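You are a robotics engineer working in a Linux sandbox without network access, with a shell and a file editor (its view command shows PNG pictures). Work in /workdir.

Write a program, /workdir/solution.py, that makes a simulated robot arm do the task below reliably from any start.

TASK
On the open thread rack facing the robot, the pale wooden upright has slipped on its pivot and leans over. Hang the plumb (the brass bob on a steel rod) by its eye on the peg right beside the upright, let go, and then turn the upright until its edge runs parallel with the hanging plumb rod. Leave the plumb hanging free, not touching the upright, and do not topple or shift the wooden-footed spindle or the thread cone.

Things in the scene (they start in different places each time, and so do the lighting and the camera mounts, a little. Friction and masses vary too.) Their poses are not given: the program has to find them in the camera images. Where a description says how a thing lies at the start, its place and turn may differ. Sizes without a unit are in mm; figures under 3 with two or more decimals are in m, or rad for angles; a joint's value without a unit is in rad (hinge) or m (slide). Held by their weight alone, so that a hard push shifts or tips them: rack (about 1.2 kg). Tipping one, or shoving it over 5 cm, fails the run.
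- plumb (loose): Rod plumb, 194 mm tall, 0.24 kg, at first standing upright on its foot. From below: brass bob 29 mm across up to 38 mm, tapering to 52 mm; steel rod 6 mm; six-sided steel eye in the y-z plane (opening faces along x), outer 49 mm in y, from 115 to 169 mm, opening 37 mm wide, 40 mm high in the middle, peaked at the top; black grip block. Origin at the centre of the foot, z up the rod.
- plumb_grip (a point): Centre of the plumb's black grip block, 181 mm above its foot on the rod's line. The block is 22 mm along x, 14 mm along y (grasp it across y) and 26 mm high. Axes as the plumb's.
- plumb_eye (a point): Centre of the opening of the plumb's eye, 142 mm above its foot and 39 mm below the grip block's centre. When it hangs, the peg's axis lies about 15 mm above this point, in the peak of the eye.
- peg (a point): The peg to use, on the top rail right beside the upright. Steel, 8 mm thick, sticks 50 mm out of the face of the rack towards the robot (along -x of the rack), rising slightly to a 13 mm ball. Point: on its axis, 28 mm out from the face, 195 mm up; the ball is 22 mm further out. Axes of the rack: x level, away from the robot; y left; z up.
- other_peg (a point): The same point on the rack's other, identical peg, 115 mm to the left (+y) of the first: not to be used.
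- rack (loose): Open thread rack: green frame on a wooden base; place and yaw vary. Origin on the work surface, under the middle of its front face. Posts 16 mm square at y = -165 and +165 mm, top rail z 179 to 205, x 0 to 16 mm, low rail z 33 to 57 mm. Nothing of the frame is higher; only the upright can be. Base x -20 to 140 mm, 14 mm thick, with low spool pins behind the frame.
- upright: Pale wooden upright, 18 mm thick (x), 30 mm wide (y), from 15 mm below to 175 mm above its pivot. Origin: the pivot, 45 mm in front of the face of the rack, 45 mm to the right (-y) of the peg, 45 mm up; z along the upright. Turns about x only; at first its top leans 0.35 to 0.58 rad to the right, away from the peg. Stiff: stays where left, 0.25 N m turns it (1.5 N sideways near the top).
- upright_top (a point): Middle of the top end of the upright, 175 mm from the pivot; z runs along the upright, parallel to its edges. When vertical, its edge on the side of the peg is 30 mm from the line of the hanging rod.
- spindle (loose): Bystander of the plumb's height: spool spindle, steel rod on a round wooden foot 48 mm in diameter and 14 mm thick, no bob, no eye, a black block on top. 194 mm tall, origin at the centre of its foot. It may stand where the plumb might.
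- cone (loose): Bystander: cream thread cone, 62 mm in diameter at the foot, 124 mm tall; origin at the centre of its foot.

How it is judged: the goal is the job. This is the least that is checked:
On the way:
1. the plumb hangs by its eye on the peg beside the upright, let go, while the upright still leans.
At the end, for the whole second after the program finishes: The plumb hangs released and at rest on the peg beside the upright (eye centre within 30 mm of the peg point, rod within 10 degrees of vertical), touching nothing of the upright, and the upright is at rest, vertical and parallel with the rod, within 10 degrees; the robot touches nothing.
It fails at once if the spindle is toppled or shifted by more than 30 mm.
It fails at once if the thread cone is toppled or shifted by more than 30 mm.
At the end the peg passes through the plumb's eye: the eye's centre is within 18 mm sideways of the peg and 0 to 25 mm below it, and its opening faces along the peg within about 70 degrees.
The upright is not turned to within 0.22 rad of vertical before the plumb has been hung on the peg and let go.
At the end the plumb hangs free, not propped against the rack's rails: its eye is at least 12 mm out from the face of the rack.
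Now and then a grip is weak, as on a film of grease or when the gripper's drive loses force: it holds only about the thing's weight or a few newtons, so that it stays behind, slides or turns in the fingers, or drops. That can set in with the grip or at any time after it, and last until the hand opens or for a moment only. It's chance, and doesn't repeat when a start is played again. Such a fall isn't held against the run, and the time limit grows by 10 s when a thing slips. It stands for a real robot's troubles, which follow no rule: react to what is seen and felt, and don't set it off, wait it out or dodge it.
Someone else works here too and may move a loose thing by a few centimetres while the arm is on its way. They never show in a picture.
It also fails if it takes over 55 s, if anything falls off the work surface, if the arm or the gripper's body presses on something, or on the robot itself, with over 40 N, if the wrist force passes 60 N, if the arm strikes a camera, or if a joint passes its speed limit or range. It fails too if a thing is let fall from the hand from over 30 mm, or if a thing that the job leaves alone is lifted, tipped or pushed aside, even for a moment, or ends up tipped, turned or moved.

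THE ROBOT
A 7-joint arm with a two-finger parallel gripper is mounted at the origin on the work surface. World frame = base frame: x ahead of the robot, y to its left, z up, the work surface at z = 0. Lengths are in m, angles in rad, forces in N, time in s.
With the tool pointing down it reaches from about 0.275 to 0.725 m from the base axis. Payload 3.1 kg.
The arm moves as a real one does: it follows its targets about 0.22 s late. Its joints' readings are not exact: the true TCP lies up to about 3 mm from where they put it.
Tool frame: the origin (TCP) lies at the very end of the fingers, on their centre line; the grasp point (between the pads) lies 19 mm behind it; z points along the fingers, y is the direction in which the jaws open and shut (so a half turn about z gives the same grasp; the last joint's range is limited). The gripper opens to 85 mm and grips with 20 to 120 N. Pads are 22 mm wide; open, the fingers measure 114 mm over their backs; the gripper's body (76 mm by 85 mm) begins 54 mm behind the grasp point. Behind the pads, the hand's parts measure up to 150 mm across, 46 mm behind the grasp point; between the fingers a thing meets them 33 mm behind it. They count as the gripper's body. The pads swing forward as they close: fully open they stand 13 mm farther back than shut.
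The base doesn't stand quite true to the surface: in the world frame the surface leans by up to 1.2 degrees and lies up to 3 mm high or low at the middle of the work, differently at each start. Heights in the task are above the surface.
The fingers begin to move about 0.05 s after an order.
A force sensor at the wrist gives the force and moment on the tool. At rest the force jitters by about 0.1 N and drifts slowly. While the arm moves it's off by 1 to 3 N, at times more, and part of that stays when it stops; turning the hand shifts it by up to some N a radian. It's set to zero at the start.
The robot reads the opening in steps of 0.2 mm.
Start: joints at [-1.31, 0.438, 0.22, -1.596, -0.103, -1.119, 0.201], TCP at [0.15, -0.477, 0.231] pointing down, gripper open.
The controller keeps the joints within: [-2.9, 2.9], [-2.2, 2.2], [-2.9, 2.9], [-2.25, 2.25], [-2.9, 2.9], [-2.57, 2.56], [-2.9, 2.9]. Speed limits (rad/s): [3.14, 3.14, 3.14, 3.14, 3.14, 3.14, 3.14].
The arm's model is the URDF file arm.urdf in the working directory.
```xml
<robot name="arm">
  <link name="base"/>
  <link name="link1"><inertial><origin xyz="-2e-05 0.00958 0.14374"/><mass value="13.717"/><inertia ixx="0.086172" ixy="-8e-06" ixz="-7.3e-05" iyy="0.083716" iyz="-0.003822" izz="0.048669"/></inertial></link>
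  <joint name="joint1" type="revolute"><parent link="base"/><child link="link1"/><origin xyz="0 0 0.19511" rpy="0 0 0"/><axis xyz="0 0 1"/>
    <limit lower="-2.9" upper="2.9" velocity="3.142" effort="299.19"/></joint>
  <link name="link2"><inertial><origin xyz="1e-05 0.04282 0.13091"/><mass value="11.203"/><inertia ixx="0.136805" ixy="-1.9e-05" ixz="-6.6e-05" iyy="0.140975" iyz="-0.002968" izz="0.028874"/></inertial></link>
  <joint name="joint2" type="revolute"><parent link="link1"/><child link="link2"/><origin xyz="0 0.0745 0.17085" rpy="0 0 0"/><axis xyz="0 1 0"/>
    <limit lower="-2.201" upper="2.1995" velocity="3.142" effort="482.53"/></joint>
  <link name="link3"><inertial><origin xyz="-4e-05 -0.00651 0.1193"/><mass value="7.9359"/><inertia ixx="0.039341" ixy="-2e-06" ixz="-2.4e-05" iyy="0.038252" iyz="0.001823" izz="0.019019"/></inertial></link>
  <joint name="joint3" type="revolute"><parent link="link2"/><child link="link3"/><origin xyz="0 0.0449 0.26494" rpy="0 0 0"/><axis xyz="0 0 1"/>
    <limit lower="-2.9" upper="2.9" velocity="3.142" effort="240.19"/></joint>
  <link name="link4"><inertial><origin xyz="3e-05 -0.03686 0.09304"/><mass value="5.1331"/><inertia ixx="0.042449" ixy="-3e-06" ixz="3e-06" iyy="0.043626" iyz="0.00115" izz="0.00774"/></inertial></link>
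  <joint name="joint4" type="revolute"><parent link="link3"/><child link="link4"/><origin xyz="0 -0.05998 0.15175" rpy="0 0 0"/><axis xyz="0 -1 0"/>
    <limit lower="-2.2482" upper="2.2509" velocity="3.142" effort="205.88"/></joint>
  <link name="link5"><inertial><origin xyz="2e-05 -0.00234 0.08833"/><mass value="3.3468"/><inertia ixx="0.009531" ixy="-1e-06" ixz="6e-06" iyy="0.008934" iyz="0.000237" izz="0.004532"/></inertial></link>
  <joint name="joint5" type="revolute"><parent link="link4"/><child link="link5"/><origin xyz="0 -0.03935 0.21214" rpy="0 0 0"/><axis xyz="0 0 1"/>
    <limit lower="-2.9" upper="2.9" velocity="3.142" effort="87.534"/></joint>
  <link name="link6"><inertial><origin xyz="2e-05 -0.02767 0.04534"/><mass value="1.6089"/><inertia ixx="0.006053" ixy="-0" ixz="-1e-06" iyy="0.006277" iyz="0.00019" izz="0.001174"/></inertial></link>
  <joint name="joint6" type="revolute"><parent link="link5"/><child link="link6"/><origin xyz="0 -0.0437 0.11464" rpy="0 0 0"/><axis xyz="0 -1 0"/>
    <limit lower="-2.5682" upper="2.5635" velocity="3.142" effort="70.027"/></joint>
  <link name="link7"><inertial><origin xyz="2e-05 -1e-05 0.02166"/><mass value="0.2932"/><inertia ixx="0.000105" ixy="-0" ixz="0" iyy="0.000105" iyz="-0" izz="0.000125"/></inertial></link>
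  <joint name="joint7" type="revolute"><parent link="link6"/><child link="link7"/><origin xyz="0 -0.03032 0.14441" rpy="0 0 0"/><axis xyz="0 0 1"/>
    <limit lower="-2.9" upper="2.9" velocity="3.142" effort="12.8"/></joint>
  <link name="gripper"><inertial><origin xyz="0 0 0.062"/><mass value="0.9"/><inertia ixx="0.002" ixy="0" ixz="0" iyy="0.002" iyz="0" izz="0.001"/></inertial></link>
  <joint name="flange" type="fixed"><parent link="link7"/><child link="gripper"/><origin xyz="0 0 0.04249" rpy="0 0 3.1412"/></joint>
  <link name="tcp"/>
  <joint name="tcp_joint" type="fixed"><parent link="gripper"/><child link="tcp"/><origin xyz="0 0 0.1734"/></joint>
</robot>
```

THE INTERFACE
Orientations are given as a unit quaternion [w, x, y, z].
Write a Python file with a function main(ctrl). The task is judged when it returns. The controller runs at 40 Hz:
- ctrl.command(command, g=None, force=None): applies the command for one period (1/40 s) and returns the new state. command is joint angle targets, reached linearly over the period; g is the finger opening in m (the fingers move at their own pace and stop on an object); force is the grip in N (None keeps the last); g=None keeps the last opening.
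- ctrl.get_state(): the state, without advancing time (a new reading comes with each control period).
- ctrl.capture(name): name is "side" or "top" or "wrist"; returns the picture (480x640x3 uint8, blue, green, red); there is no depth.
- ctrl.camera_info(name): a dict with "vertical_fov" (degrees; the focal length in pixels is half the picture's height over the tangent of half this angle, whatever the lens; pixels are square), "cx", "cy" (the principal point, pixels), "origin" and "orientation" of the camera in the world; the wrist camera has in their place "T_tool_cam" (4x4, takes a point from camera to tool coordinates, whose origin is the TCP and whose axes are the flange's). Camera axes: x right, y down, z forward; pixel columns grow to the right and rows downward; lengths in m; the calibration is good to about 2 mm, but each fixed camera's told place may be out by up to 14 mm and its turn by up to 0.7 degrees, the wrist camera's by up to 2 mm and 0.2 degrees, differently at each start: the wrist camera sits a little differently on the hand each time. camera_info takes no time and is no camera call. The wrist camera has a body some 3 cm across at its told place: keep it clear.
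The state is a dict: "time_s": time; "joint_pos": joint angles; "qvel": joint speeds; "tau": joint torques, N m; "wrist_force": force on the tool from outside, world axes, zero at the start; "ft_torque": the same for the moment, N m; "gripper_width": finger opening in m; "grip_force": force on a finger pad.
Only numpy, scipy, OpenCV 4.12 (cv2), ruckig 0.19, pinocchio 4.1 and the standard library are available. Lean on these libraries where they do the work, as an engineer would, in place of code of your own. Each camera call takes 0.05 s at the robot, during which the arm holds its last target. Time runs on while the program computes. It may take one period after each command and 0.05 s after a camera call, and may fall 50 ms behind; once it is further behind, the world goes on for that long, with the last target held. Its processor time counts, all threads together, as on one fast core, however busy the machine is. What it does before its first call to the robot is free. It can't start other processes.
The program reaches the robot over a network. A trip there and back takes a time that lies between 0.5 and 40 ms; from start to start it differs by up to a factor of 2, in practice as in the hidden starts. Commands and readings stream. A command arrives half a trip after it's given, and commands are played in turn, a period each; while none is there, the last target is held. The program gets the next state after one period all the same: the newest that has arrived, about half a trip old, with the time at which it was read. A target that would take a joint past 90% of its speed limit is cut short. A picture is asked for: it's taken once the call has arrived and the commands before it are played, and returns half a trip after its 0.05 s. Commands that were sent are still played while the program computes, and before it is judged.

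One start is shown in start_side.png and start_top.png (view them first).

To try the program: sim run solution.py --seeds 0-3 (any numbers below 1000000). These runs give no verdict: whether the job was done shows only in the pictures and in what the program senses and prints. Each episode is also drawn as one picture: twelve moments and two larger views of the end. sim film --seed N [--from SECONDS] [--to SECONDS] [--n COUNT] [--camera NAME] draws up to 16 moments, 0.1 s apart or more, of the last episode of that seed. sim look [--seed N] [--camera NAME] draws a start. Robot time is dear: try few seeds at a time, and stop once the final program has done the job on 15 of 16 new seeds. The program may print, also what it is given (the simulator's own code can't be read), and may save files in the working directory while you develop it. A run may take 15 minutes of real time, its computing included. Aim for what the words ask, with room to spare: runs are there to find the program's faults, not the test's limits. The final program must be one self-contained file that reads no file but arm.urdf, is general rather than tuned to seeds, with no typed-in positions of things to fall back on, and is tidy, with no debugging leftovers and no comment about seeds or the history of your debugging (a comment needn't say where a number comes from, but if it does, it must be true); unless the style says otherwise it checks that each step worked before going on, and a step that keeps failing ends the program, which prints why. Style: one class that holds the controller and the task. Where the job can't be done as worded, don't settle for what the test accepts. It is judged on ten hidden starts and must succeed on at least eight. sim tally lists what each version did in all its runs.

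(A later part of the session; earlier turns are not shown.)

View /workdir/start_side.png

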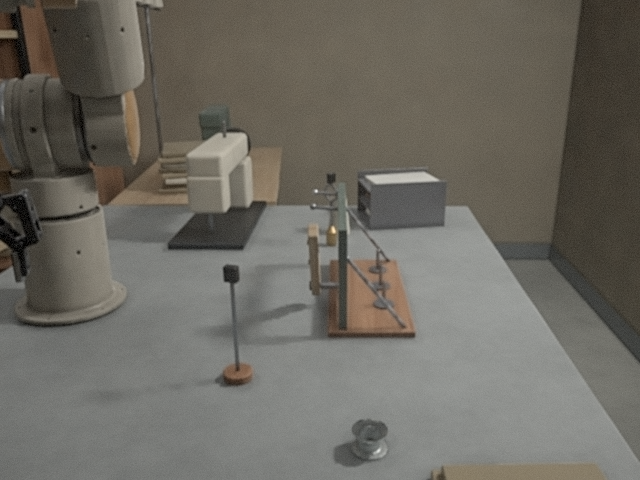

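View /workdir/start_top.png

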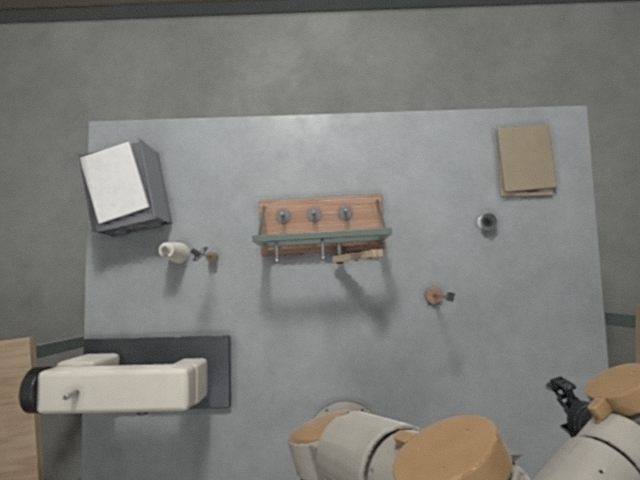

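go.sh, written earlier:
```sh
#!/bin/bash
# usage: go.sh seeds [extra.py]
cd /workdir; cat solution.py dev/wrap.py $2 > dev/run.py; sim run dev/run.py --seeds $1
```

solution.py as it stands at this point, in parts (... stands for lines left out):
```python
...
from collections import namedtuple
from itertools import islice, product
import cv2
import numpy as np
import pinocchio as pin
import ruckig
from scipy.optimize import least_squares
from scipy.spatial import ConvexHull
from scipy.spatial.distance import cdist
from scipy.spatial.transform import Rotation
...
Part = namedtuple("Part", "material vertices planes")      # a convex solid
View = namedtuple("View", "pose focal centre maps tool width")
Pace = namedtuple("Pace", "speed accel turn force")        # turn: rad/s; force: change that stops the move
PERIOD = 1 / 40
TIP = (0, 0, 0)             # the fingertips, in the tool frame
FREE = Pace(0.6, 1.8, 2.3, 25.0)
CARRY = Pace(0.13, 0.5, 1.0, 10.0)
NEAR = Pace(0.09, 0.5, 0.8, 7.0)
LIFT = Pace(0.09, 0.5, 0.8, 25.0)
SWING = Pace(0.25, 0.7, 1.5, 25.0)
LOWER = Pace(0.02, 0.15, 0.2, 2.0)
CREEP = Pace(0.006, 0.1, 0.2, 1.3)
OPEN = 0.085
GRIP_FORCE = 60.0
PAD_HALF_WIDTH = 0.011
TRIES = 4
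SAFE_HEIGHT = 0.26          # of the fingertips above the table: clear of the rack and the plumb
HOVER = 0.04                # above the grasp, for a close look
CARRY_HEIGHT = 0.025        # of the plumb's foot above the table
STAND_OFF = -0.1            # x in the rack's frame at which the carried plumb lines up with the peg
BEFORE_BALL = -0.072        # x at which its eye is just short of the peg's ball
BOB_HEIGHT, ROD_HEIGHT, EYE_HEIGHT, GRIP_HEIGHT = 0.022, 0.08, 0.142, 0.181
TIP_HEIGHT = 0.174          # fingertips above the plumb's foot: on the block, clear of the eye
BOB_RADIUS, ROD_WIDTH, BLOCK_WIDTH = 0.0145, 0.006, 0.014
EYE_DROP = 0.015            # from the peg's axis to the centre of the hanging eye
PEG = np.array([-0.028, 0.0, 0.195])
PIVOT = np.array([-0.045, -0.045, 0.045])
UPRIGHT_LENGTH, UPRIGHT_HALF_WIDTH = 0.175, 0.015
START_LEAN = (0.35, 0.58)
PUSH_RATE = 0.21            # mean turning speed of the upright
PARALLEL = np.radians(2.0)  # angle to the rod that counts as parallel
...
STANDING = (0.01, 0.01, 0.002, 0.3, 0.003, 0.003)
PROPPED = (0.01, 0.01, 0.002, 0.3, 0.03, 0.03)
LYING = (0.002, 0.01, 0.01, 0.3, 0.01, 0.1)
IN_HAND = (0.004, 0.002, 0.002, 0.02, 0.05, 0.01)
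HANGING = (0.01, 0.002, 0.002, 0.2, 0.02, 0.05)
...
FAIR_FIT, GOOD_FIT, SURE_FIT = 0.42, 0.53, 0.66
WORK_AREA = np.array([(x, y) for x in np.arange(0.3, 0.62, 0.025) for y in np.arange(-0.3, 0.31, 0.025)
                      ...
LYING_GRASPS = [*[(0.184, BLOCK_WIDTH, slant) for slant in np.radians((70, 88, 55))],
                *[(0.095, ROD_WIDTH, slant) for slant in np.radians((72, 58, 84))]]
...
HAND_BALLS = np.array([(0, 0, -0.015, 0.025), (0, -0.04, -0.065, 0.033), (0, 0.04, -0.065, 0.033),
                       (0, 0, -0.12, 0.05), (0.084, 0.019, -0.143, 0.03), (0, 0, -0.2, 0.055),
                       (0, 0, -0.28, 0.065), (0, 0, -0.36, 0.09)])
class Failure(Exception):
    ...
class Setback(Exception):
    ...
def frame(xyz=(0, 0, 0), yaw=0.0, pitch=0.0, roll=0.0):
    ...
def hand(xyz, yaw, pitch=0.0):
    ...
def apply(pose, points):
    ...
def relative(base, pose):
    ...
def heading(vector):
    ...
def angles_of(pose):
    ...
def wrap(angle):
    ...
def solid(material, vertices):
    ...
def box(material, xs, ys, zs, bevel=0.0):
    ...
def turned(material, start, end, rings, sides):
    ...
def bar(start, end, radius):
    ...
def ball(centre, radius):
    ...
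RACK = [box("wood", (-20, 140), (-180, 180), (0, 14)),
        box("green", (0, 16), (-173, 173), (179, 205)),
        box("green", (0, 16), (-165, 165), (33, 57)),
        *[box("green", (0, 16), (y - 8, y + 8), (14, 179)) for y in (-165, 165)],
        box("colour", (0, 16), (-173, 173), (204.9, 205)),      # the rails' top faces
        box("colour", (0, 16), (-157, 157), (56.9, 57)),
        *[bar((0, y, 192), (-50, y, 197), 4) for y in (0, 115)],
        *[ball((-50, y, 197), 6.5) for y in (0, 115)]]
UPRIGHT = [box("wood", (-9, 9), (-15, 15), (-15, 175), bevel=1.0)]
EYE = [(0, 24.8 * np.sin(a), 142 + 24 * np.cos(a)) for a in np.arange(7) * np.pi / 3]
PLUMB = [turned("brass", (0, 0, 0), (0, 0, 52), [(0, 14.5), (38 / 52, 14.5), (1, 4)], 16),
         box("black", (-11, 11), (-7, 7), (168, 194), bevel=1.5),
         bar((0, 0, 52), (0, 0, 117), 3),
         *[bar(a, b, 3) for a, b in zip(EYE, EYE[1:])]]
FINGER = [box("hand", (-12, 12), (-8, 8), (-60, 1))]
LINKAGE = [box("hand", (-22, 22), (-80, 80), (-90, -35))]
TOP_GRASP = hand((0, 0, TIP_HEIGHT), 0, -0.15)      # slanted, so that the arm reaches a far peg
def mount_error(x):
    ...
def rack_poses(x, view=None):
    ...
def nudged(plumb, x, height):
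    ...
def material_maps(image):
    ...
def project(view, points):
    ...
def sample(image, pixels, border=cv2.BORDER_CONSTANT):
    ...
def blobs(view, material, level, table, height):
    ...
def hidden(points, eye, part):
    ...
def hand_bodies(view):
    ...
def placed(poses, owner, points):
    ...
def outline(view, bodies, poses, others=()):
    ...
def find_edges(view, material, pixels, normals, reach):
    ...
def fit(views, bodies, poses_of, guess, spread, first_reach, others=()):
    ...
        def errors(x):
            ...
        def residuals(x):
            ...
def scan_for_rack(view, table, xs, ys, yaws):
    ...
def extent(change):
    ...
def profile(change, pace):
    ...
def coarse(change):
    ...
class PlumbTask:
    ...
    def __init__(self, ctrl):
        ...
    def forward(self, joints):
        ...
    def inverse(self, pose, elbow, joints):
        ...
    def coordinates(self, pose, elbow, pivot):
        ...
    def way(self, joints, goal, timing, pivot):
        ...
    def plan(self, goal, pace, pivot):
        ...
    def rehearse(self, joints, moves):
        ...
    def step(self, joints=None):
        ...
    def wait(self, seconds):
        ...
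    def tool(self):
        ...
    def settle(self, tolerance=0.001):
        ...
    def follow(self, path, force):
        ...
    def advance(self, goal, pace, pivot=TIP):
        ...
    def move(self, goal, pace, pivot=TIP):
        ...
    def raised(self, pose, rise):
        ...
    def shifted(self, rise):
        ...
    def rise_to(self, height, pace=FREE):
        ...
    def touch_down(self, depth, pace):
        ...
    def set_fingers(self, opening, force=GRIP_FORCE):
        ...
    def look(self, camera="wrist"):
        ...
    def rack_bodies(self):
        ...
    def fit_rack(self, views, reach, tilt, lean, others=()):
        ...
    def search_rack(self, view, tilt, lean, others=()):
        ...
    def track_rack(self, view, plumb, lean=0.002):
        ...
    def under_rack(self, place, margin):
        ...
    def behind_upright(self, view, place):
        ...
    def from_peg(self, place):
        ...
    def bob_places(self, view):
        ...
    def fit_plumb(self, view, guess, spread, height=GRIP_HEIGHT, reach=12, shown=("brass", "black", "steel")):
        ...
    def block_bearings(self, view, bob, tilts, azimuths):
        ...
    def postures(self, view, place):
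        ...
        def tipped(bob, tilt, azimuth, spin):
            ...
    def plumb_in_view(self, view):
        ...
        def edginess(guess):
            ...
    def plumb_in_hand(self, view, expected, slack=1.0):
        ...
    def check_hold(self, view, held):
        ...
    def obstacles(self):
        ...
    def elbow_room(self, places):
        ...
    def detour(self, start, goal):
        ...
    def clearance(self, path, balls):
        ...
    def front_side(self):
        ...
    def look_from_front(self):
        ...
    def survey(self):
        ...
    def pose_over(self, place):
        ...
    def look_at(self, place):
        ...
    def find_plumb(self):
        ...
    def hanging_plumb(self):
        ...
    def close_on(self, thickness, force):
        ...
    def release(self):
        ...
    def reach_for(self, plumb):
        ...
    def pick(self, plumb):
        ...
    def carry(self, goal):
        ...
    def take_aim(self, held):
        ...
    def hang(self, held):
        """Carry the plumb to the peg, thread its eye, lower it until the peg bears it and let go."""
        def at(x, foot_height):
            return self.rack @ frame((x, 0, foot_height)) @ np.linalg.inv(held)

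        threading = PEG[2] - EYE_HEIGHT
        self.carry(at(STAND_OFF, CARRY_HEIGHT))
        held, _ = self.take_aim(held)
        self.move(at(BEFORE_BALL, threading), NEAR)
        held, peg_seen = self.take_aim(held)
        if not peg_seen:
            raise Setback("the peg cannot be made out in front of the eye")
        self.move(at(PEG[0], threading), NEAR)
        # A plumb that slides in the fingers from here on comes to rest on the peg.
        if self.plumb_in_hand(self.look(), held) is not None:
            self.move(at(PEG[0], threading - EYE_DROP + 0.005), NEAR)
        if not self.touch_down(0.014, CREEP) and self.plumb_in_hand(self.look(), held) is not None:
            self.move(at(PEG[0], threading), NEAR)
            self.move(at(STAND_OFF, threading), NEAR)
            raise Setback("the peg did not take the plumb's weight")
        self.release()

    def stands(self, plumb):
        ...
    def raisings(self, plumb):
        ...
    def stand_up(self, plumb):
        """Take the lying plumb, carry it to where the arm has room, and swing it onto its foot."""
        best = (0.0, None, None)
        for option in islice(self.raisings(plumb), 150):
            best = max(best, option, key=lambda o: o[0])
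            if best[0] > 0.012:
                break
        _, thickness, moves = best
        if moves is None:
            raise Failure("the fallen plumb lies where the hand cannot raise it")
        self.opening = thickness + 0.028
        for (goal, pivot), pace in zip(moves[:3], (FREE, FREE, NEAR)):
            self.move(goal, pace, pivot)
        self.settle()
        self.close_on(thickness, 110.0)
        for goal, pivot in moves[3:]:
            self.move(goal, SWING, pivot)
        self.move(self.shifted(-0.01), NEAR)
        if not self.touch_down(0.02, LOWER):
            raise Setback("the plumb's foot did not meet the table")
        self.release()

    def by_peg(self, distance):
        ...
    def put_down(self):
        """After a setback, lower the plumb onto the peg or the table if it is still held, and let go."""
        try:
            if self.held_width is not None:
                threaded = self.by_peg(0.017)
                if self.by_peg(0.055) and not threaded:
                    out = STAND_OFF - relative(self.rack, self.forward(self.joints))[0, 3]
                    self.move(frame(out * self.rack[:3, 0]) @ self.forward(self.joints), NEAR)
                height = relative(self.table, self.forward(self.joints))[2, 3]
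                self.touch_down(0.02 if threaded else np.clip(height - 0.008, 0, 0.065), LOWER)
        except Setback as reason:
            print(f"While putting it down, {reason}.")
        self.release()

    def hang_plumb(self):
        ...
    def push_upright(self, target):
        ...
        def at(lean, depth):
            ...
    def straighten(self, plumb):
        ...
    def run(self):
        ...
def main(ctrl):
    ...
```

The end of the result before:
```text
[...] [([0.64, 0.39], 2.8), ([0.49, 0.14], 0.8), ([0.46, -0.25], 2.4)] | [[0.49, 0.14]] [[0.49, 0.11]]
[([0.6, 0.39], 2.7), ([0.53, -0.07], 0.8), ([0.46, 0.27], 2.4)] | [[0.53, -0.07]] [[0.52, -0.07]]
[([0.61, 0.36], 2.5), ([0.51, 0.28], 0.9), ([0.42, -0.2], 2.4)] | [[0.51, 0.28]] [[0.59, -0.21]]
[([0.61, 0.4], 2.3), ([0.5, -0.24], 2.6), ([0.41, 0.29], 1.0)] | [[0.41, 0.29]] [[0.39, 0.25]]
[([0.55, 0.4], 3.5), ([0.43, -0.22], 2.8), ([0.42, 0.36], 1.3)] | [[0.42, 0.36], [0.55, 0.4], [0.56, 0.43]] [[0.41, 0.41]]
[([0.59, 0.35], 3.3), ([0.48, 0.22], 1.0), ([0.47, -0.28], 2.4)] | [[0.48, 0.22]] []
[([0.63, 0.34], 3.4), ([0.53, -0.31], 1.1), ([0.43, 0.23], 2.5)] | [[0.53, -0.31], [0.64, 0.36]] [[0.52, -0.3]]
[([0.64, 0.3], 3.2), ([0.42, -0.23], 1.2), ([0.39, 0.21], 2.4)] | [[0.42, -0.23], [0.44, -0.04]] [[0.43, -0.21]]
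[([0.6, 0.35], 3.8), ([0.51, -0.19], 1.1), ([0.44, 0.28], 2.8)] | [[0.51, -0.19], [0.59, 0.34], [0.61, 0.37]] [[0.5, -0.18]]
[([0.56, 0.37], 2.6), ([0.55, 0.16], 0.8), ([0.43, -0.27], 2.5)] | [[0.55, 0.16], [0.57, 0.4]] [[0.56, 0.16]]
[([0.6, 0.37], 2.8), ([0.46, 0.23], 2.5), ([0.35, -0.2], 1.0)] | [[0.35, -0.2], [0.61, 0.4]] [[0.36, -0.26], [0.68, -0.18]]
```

```bash
cd /workdir && python3 - <<'EOF'
s = open('solution.py').read()
def rep(a, b, n=1):
    global s
    assert s.count(a) == n, (a, s.count(a))
    s = s.replace(a, b)
rep('''                threaded = self.by_peg(0.017)
                if self.by_peg(0.055) and not threaded:
''','''                height = relative(self.table, self.forward(self.joints))[2, 3]
                threaded = self.by_peg(0.017)
                if self.by_peg(0.055) and not threaded and height > TIP_HEIGHT + 0.01:
''')
rep('''                height = relative(self.table, self.forward(self.joints))[2, 3]
                self.touch_down(''','''                self.touch_down(''')
open('solution.py','w').write(s)
EOF
dev/go.sh 28-29 dev/d2.py 2>&1 | grep -v "^      \|File"
```

```text
seed 28: ran (46.61 s, 2.12 s of it while the program computed)
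  peaks (forces smoothed over 0.04 s; joint_speed as a share of its limit): {'wrist_N': 5.25, 'joint_speed': 0.71}
  printed:
    inject at 17.98 [-0.07  -0.001  0.228]
    Setback: the grip has lost its force.
    While putting it down, the plumb slipped out of the fingers.
    The upright leans 21.3 degrees from the rod.
    The upright leans 0.9 degrees from the rod.
    Done: the plumb hangs on the peg and the upright is parallel with it.
    end 45.1917
    /workdir/data/run_20737032.pkl
seed 29: ran (43.93 s, 1.97 s of it while the program computed)
  peaks (forces smoothed over 0.04 s; joint_speed as a share of its limit): {'wrist_N': 5.16, 'joint_speed': 0.68}
  printed:
    inject at 16.8 [-0.07   0.002  0.226]
    Setback: the grip has lost its force.
    While putting it down, the plumb slipped out of the fingers.
    The upright leans 32.1 degrees from the rod.
    The upright leans -0.5 degrees from the rod.
    Done: the plumb hangs on the peg and the upright is parallel with it.
    end 42.525
    /workdir/data/run_20736543.pkl
seed 28 drawn, picture: /workdir/pics/film_38_28.png
seed 29 drawn, picture: /workdir/pics/film_38_29.png
2 run
```

View /workdir/pics/film_38_28.png

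```bash
cd /workdir && awk 'length>118 {print FNR": "length}' solution.py; sed -n 20,75p solution.py; sed -n 596,690p solution.py; sed -n 745,900p solution.py
```

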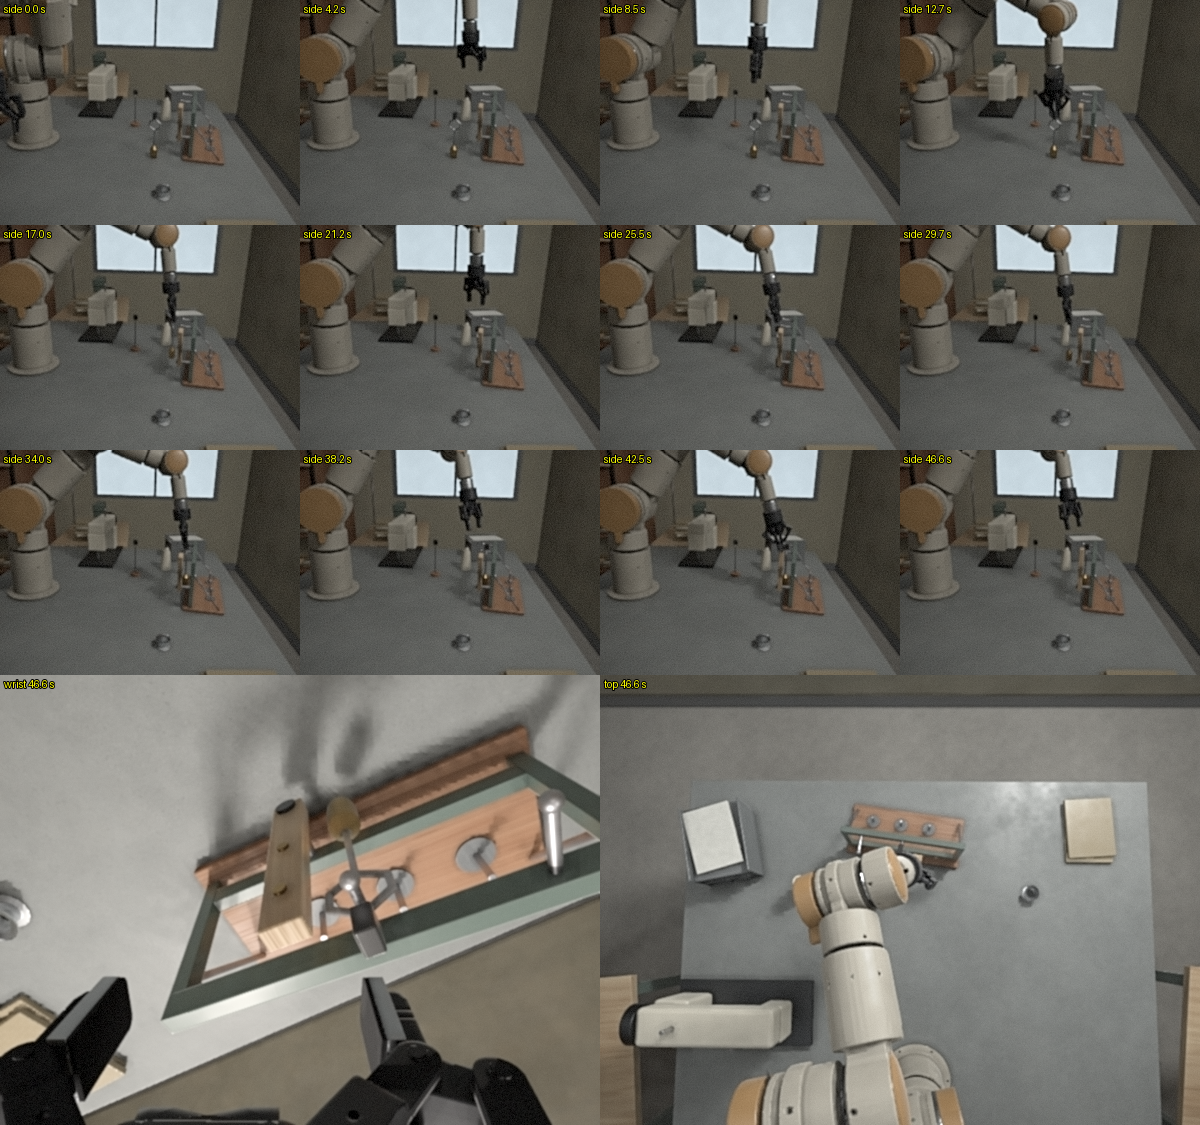

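```text

Part = namedtuple("Part", "material vertices planes")      # a convex solid
View = namedtuple("View", "pose focal centre maps tool width")
Pace = namedtuple("Pace", "speed accel turn force")        # turn: rad/s; force: change that stops the move

PERIOD = 1 / 40
TIP = (0, 0, 0)             # the fingertips, in the tool frame
FREE = Pace(0.6, 1.8, 2.3, 25.0)
CARRY = Pace(0.13, 0.5, 1.0, 10.0)
NEAR = Pace(0.09, 0.5, 0.8, 7.0)
LIFT = Pace(0.09, 0.5, 0.8, 25.0)
SWING = Pace(0.25, 0.7, 1.5, 25.0)
LOWER = Pace(0.02, 0.15, 0.2, 2.0)
CREEP = Pace(0.006, 0.1, 0.2, 1.3)

OPEN = 0.085
GRIP_FORCE = 60.0
PAD_HALF_WIDTH = 0.011
TRIES = 4
SAFE_HEIGHT = 0.26          # of the fingertips above the table: clear of the rack and the plumb
HOVER = 0.04                # above the grasp, for a close look
CARRY_HEIGHT = 0.025        # of the plumb's foot above the table
STAND_OFF = -0.1            # x in the rack's frame at which the carried plumb lines up with the peg
BEFORE_BALL = -0.072        # x at which its eye is just short of the peg's ball

BOB_HEIGHT, ROD_HEIGHT, EYE_HEIGHT, GRIP_HEIGHT = 0.022, 0.08, 0.142, 0.181
TIP_HEIGHT = 0.174          # fingertips above the plumb's foot: on the block, clear of the eye
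BOB_RADIUS, ROD_WIDTH, BLOCK_WIDTH = 0.0145, 0.006, 0.014
EYE_DROP = 0.015            # from the peg's axis to the centre of the hanging eye
PEG = np.array([-0.028, 0.0, 0.195])
PIVOT = np.array([-0.045, -0.045, 0.045])
UPRIGHT_LENGTH, UPRIGHT_HALF_WIDTH = 0.175, 0.015
START_LEAN = (0.35, 0.58)
PUSH_RATE = 0.21            # mean turning speed of the upright
PARALLEL = np.radians(2.0)  # angle to the rod that counts as parallel

# How far a fit may be expected to move the plumb from its guess: x, y, z, yaw, pitch, roll.
STANDING = (0.01, 0.01, 0.002, 0.3, 0.003, 0.003)
PROPPED = (0.01, 0.01, 0.002, 0.3, 0.03, 0.03)
LYING = (0.002, 0.01, 0.01, 0.3, 0.01, 0.1)
IN_HAND = (0.004, 0.002, 0.002, 0.02, 0.05, 0.01)
HANGING = (0.01, 0.002, 0.002, 0.2, 0.02, 0.05)
# Quality of fit that confirms an expected plumb, that finds one, and that ends the search for it.
FAIR_FIT, GOOD_FIT, SURE_FIT = 0.42, 0.53, 0.66

WORK_AREA = np.array([(x, y) for x in np.arange(0.3, 0.62, 0.025) for y in np.arange(-0.3, 0.31, 0.025)
                      if np.hypot(x, y) > 0.35])
# Grasps on the lying plumb: distance from its foot, thickness there, angle of the hand to the rod.
LYING_GRASPS = [*[(0.184, BLOCK_WIDTH, slant) for slant in np.radians((70, 88, 55))],
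                *[(0.095, ROD_WIDTH, slant) for slant in np.radians((72, 58, 84))]]
# Balls (x, y, z, radius) in the tool frame that cover the fingers, the camera and the wrist.
HAND_BALLS = np.array([(0, 0, -0.015, 0.025), (0, -0.04, -0.065, 0.033), (0, 0.04, -0.065, 0.033),
                       (0, 0, -0.12, 0.05), (0.084, 0.019, -0.143, 0.03), (0, 0, -0.2, 0.055),
                       (0, 0, -0.28, 0.065), (0, 0, -0.36, 0.09)])


        others = [(PLUMB, plumb)]
        return self.fit_rack([view], 16, 0.002, lean, others) or self.search_rack(view, 0.002, lean, others)

    def under_rack(self, place, margin):
        x, y, _ = apply(relative(self.rack, self.table), [*place, 0])
        return abs(x - 0.06) < 0.08 + margin and abs(y) < 0.18 + margin

    def behind_upright(self, view, place):
        to_upright = np.linalg.inv(self.rack @ frame(PIVOT, roll=self.lean))
        bob, eye = apply(to_upright, [apply(self.table, (*place, BOB_HEIGHT)), view.pose[:3, 3]])
        return hidden(bob[None], eye, UPRIGHT[0])[0]

    def from_peg(self, place):
        return np.linalg.norm(place - apply(relative(self.table, self.rack), PEG)[:2])

    def bob_places(self, view):
        """Places on the table where the view shows something like the bob, likeliest first."""
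        spots = [(likeness * min(area, 5e-4), place)
                 for place, area, likeness in blobs(view, "brass", 0.4, self.table, BOB_HEIGHT)
                 if 5e-5 < area < 2.2e-3 and place[0] > 0.24 and np.linalg.norm(place) < 0.8
                 and not self.under_rack(place, 0.0) and not self.behind_upright(view, place)]
        return [place for _, place in sorted(spots, key=lambda spot: -spot[0])]

    def fit_plumb(self, view, guess, spread, height=GRIP_HEIGHT, reach=12, shown=("brass", "black", "steel")):
        """The plumb's pose near the guess, and how well it fits, from 0 to 1: all that is shown must fit."""
        x, support = fit([view], [PLUMB], lambda x, _: [nudged(guess, x, height)], np.zeros(6), spread, reach,
                         self.rack_bodies())
        shares = [support[name] for name in shown]
        return nudged(guess, x, height), min(np.mean(shares), 2.5 * min(shares))

    def block_bearings(self, view, bob, tilts, azimuths):
        """The two (tilt, azimuth) from the bob at which the view shows most like a black block."""
        tilt, azimuth = (grid.ravel() for grid in np.meshgrid(tilts, azimuths))
        axes = np.column_stack([np.sin(tilt) * np.cos(azimuth), np.sin(tilt) * np.sin(azimuth), np.cos(tilt)])
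        blocks = apply(self.table, bob + (GRIP_HEIGHT - BOB_HEIGHT) * axes)
        ring = np.array([(np.cos(a), np.sin(a)) for a in np.arange(10) * np.pi / 5]) @ view.pose[:3, :2].T
        inner, outer = (sample(view.maps["black"], project(view, blocks[:, None] + radius * ring)).mean(axis=1)
                        for radius in (0.007, 0.022))
        first = np.argmax(inner - outer)
        second = np.argmax(np.where(np.linalg.norm(blocks - blocks[first], axis=1) > 0.015, inner - outer, -1))
        return [(tilt[k], azimuth[k]) for k in (first, second)]

    def postures(self, view, place):
        """Yield guesses and their spread for a plumb with its bob there: upright, propped and lying."""
        def tipped(bob, tilt, azimuth, spin):
            return self.table @ frame(bob, azimuth, tilt) @ frame((0, 0, -BOB_HEIGHT), spin)

        spins, azimuths = np.arange(12) * np.pi / 12, np.radians(np.arange(0, 360, 2))
        bob = np.append(place, BOB_HEIGHT)
        yield [tipped(bob, 0, 0, spin) for spin in spins], STANDING
        for bearing in self.block_bearings(view, bob, np.radians(np.arange(1, 21)), azimuths):
            yield [tipped(bob, *bearing, spin) for spin in spins], PROPPED
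        bob = np.append(place, BOB_RADIUS)
        for bearing in self.block_bearings(view, bob, [np.pi / 2 + 0.02], azimuths):
            yield [tipped(bob, *bearing, 0)], LYING

    def plumb_in_view(self, view):
        """The pose of the plumb on the table that fits the view best, or None."""
        def edginess(guess):
            _, material, _, normals, pixels = outline(view, [PLUMB[1:]], [guess])
            return np.minimum(find_edges(view, material, pixels, normals, 5)[1], 0.4).sum() / max(len(pixels), 40)

        best, best_quality = None, GOOD_FIT
        for place in self.bob_places(view)[:3]:
            for guesses, spread in self.postures(view, place):
                for guess in sorted(guesses, key=edginess)[-2:]:
                    plumb, quality = self.fit_plumb(view, guess, spread, BOB_HEIGHT)
                    if quality > best_quality:
                        best, best_quality = plumb, quality
                if best_quality > SURE_FIT:
                    return best
        return best

    def plumb_in_hand(self, view, expected, slack=1.0):
        """The plumb's pose in the tool frame, or None unless it is close to that expected."""
        guess = view.tool @ expected
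        plumb, quality = self.fit_plumb(view, guess, IN_HAND, shown=("brass", "steel"))     # pads hide the block
        marks = [(0, 0, EYE_HEIGHT), (0, 0, BOB_HEIGHT)]
        eye, bob = np.linalg.norm(project(view, apply(plumb, marks)) - project(view, apply(guess, marks)), axis=1)
        if quality < FAIR_FIT or eye > 6 * slack or bob > 15 * slack:       # pixels
            return None
        return relative(view.tool, plumb)

    def check_hold(self, view, held):
        held = self.plumb_in_hand(view, held)
        if held is None:
            raise Setback("the plumb slid in the fingers")
        return held

    # ---- keeping clear

    def obstacles(self):
        """Balls (x, y, z, radius) over the table that cover the rack and the bystanders."""
        ys, zs = np.linspace(-0.165, 0.165, 12), np.linspace(0.02, 0.19, 7)
        base, rails = [(x, 0.01) for x in (0, 0.06, 0.12)], [(0.008, z) for z in (0.045, 0.19)]
                                  np.linspace(-0.6, 0.6, 17))
        if not self.fit_rack([top], 8, 0.003, 0.2):
            raise Setback("the top camera does not show the rack")
        self.places = [place for place in self.bob_places(top)[:2] + self.bob_places(side)[:1]
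                       if self.from_peg(place) > 0.08]
        self.bystanders = [place for place, area, _ in blobs(top, "wood", 0.13, self.table, 0.03)
                           if 1.7e-3 < area < 9e-3 and not self.under_rack(place, 0.03)]
        self.rise_to(SAFE_HEIGHT)
        self.move(self.rack @ hand((-0.11, 0, 0.34), 0, -0.35), FREE)
        above = self.look()
        if not (self.search_rack(above, 0.015, 0.2)
                and self.fit_rack([above, self.look_from_front()], 24, 0.015, 0.2)):
            raise Setback("the rack does not match the wrist camera's pictures")
        normal = self.rack[:3, 2]
        self.table = self.rack @ frame(yaw=-heading(self.rack[:, 0]))
        self.table[:3, 3] = normal * (normal @ self.rack[:3, 3])

    def pose_over(self, place):
        place = place * np.clip(np.linalg.norm(place), 0.36, 0.64) / np.linalg.norm(place)
        return self.table @ hand((*place, 0.30), heading(place))

    def look_at(self, place):
        if self.from_peg(place) < 0.06:     # from above, the peg's ball would hide the bob
            return self.look_from_front()
        self.rise_to(SAFE_HEIGHT)
        self.opening = OPEN
        self.move(self.pose_over(place), FREE)
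        return self.look()

    def find_plumb(self):
        """Look at the likely places, then along the front of the rack, until the plumb is seen."""
        along = apply(relative(self.table, self.rack), [(-0.125, y, 0) for y in (0, -0.25, 0.25)])[:, :2]
        for place in [*self.places, *along]:
            plumb = self.plumb_in_view(self.look_at(place))
            if plumb is not None:
                self.places = [relative(self.table, plumb)[:2, 3]]
                return plumb
        raise Setback("the plumb is not to be seen standing or lying on the table")

    def hanging_plumb(self):
        """Look at the rack from the front. Returns the plumb in the rack's frame if it hangs on the peg."""
        view = self.look_from_front()
        rest = frame(PEG - (0, 0, EYE_DROP + EYE_HEIGHT))
        if not self.track_rack(view, self.rack @ rest, lean=0.2):
            raise Failure("the rack cannot be made out from the front")
        for out in (0.0, 0.012, -0.012):
            plumb, quality = self.fit_plumb(view, self.rack @ frame((-out, 0, 0)) @ rest, HANGING,
                                            EYE_HEIGHT + EYE_DROP, 16)
            if quality > FAIR_FIT:
                return relative(self.rack, plumb)
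        return None

    # ---- handling the plumb

    def close_on(self, thickness, force):
        width = self.set_fingers(0.0, force)
        if not thickness - 0.004 < width < thickness + 0.002:
            raise Setback(f"the fingers closed to {1000 * width:.0f} mm, not on the plumb")
        self.held_width, self.firm = width, True

    def release(self):
        """Open gently, draw the fingers back, and remember the place."""
        self.held_width = None
        self.settle()
        self.places = [relative(self.table, self.tool())[:2, 3]]
        for opening in self.state["gripper_width"] + np.linspace(0, 0.005, 12):
            self.opening = opening
            self.step()
        self.set_fingers(max(self.opening, 0.036))
        self.move(self.forward(self.joints) @ frame((0, 0, -0.05)), SWING)

    def reach_for(self, plumb):
        """Bring the open fingers round the standing plumb's block, following it if it is moved."""
        hover = HOVER
        for _ in range(2 * TRIES):
            if plumb[:3, 0] @ self.rack[:3, 0] < 0:
                plumb = plumb @ frame(yaw=np.pi)
            room = self.elbow_room(relative(self.table, plumb)[:2, 3])
            self.opening = float(np.clip(2 * (room - 0.03), 0.04, 0.07))
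            self.move(self.raised(plumb @ TOP_GRASP, hover), FREE if hover else NEAR)
            view = self.look()
            seen, quality = self.fit_plumb(view, plumb, STANDING)
            if quality > FAIR_FIT and np.linalg.norm((seen - plumb)[:2, 3]) < (0.008 if hover else 0.004):
                if not hover:
                    return
                plumb, hover = seen, 0.0
                continue
            self.rise_to(TIP_HEIGHT + HOVER, CARRY)
            plumb, hover = self.plumb_in_view(view), HOVER
            if plumb is None or not self.stands(plumb):
                raise Setback("the plumb no longer stands under the hand")
        raise Setback("the plumb does not keep still")

    def pick(self, plumb):
        """Grasp the standing plumb by its block and lift it. Returns its pose in the tool frame."""
        self.reach_for(plumb)
        self.close_on(BLOCK_WIDTH, GRIP_FORCE)
        held = self.plumb_in_hand(self.look(), np.linalg.inv(TOP_GRASP), slack=2.0)
        if held is None:
            raise Setback("the block does not sit well between the pads")
        along_rod = held @ frame((0, 0, CARRY_HEIGHT)) @ np.linalg.inv(held)
        self.move(self.forward(self.joints) @ along_rod, LIFT)
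        return self.check_hold(self.look(), held)

    def carry(self, goal):
        """Move the laden hand across the table to the goal, round whatever is in the way."""
        start, via = relative(self.table, self.forward(self.joints)), relative(self.table, goal)
        halfway = (start + via)[:2, 3] / 2
        via[:2, 3] = self.detour(start[:2, 3], via[:2, 3])
        if np.linalg.norm(via[:2, 3] - halfway) > 0.001:
            self.move(self.table @ via, CARRY)
        self.move(goal, CARRY)

    def take_aim(self, held):
        """Look at plumb and rack. Returns the plumb in the tool frame and whether the rack was made out."""
        view = self.look()
        held = self.check_hold(view, held)
        return held, self.track_rack(view, view.tool @ held)

    def hang(self, held):
        """Carry the plumb to the peg, thread its eye, lower it until the peg bears it and let go."""
        def at(x, foot_height):
            return self.rack @ frame((x, 0, foot_height)) @ np.linalg.inv(held)

        threading = PEG[2] - EYE_HEIGHT
        self.carry(at(STAND_OFF, CARRY_HEIGHT))
        held, _ = self.take_aim(held)
        self.move(at(BEFORE_BALL, threading), NEAR)
        held, peg_seen = self.take_aim(held)
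        if not peg_seen:
            raise Setback("the peg cannot be made out in front of the eye")
        self.move(at(PEG[0], threading), NEAR)
        # A plumb that slides in the fingers from here on comes to rest on the peg.
        if self.plumb_in_hand(self.look(), held) is not None:
            self.move(at(PEG[0], threading - EYE_DROP + 0.005), NEAR)
        if not self.touch_down(0.014, CREEP) and self.plumb_in_hand(self.look(), held) is not None:
            self.move(at(PEG[0], threading), NEAR)
            self.move(at(STAND_OFF, threading), NEAR)
            raise Setback("the peg did not take the plumb's weight")
        self.release()

    def stands(self, plumb):
        return plumb[:3, 2] @ self.table[:3, 2] > 0.9

    def raisings(self, plumb):
        """Yield the ways the arm can stand the lying plumb up: clearance, grasp and moves."""
        lying = relative(self.table, plumb)
        lying = frame(lying[:3, 3], heading(lying[:, 2]), np.arccos(lying[2, 2]))
        middle = apply(lying, (0, 0, ROD_HEIGHT))[:2]
        spots = WORK_AREA[::3][self.elbow_room(WORK_AREA[::3]) > 0.08]
        spots = spots[np.argsort(np.linalg.norm(spots - middle, axis=1))][:48:6]
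        for (height, thickness, slant), flip in product(LYING_GRASPS, (np.pi, 0)):
            depth = (apply(lying, (0, 0, height))[2] - 0.004 - PAD_HALF_WIDTH * np.cos(slant)) / np.sin(slant)
            grasp = frame((0, 0, height), pitch=-slant) @ hand((0, 0, -depth), flip)
            rod = apply(np.linalg.inv(grasp), [(0, 0, z) for z in (BOB_HEIGHT, ROD_HEIGHT, EYE_HEIGHT, GRIP_HEIGHT)])
            balls = np.vstack([HAND_BALLS, np.column_stack([rod, [BOB_RADIUS] * 4])])
```

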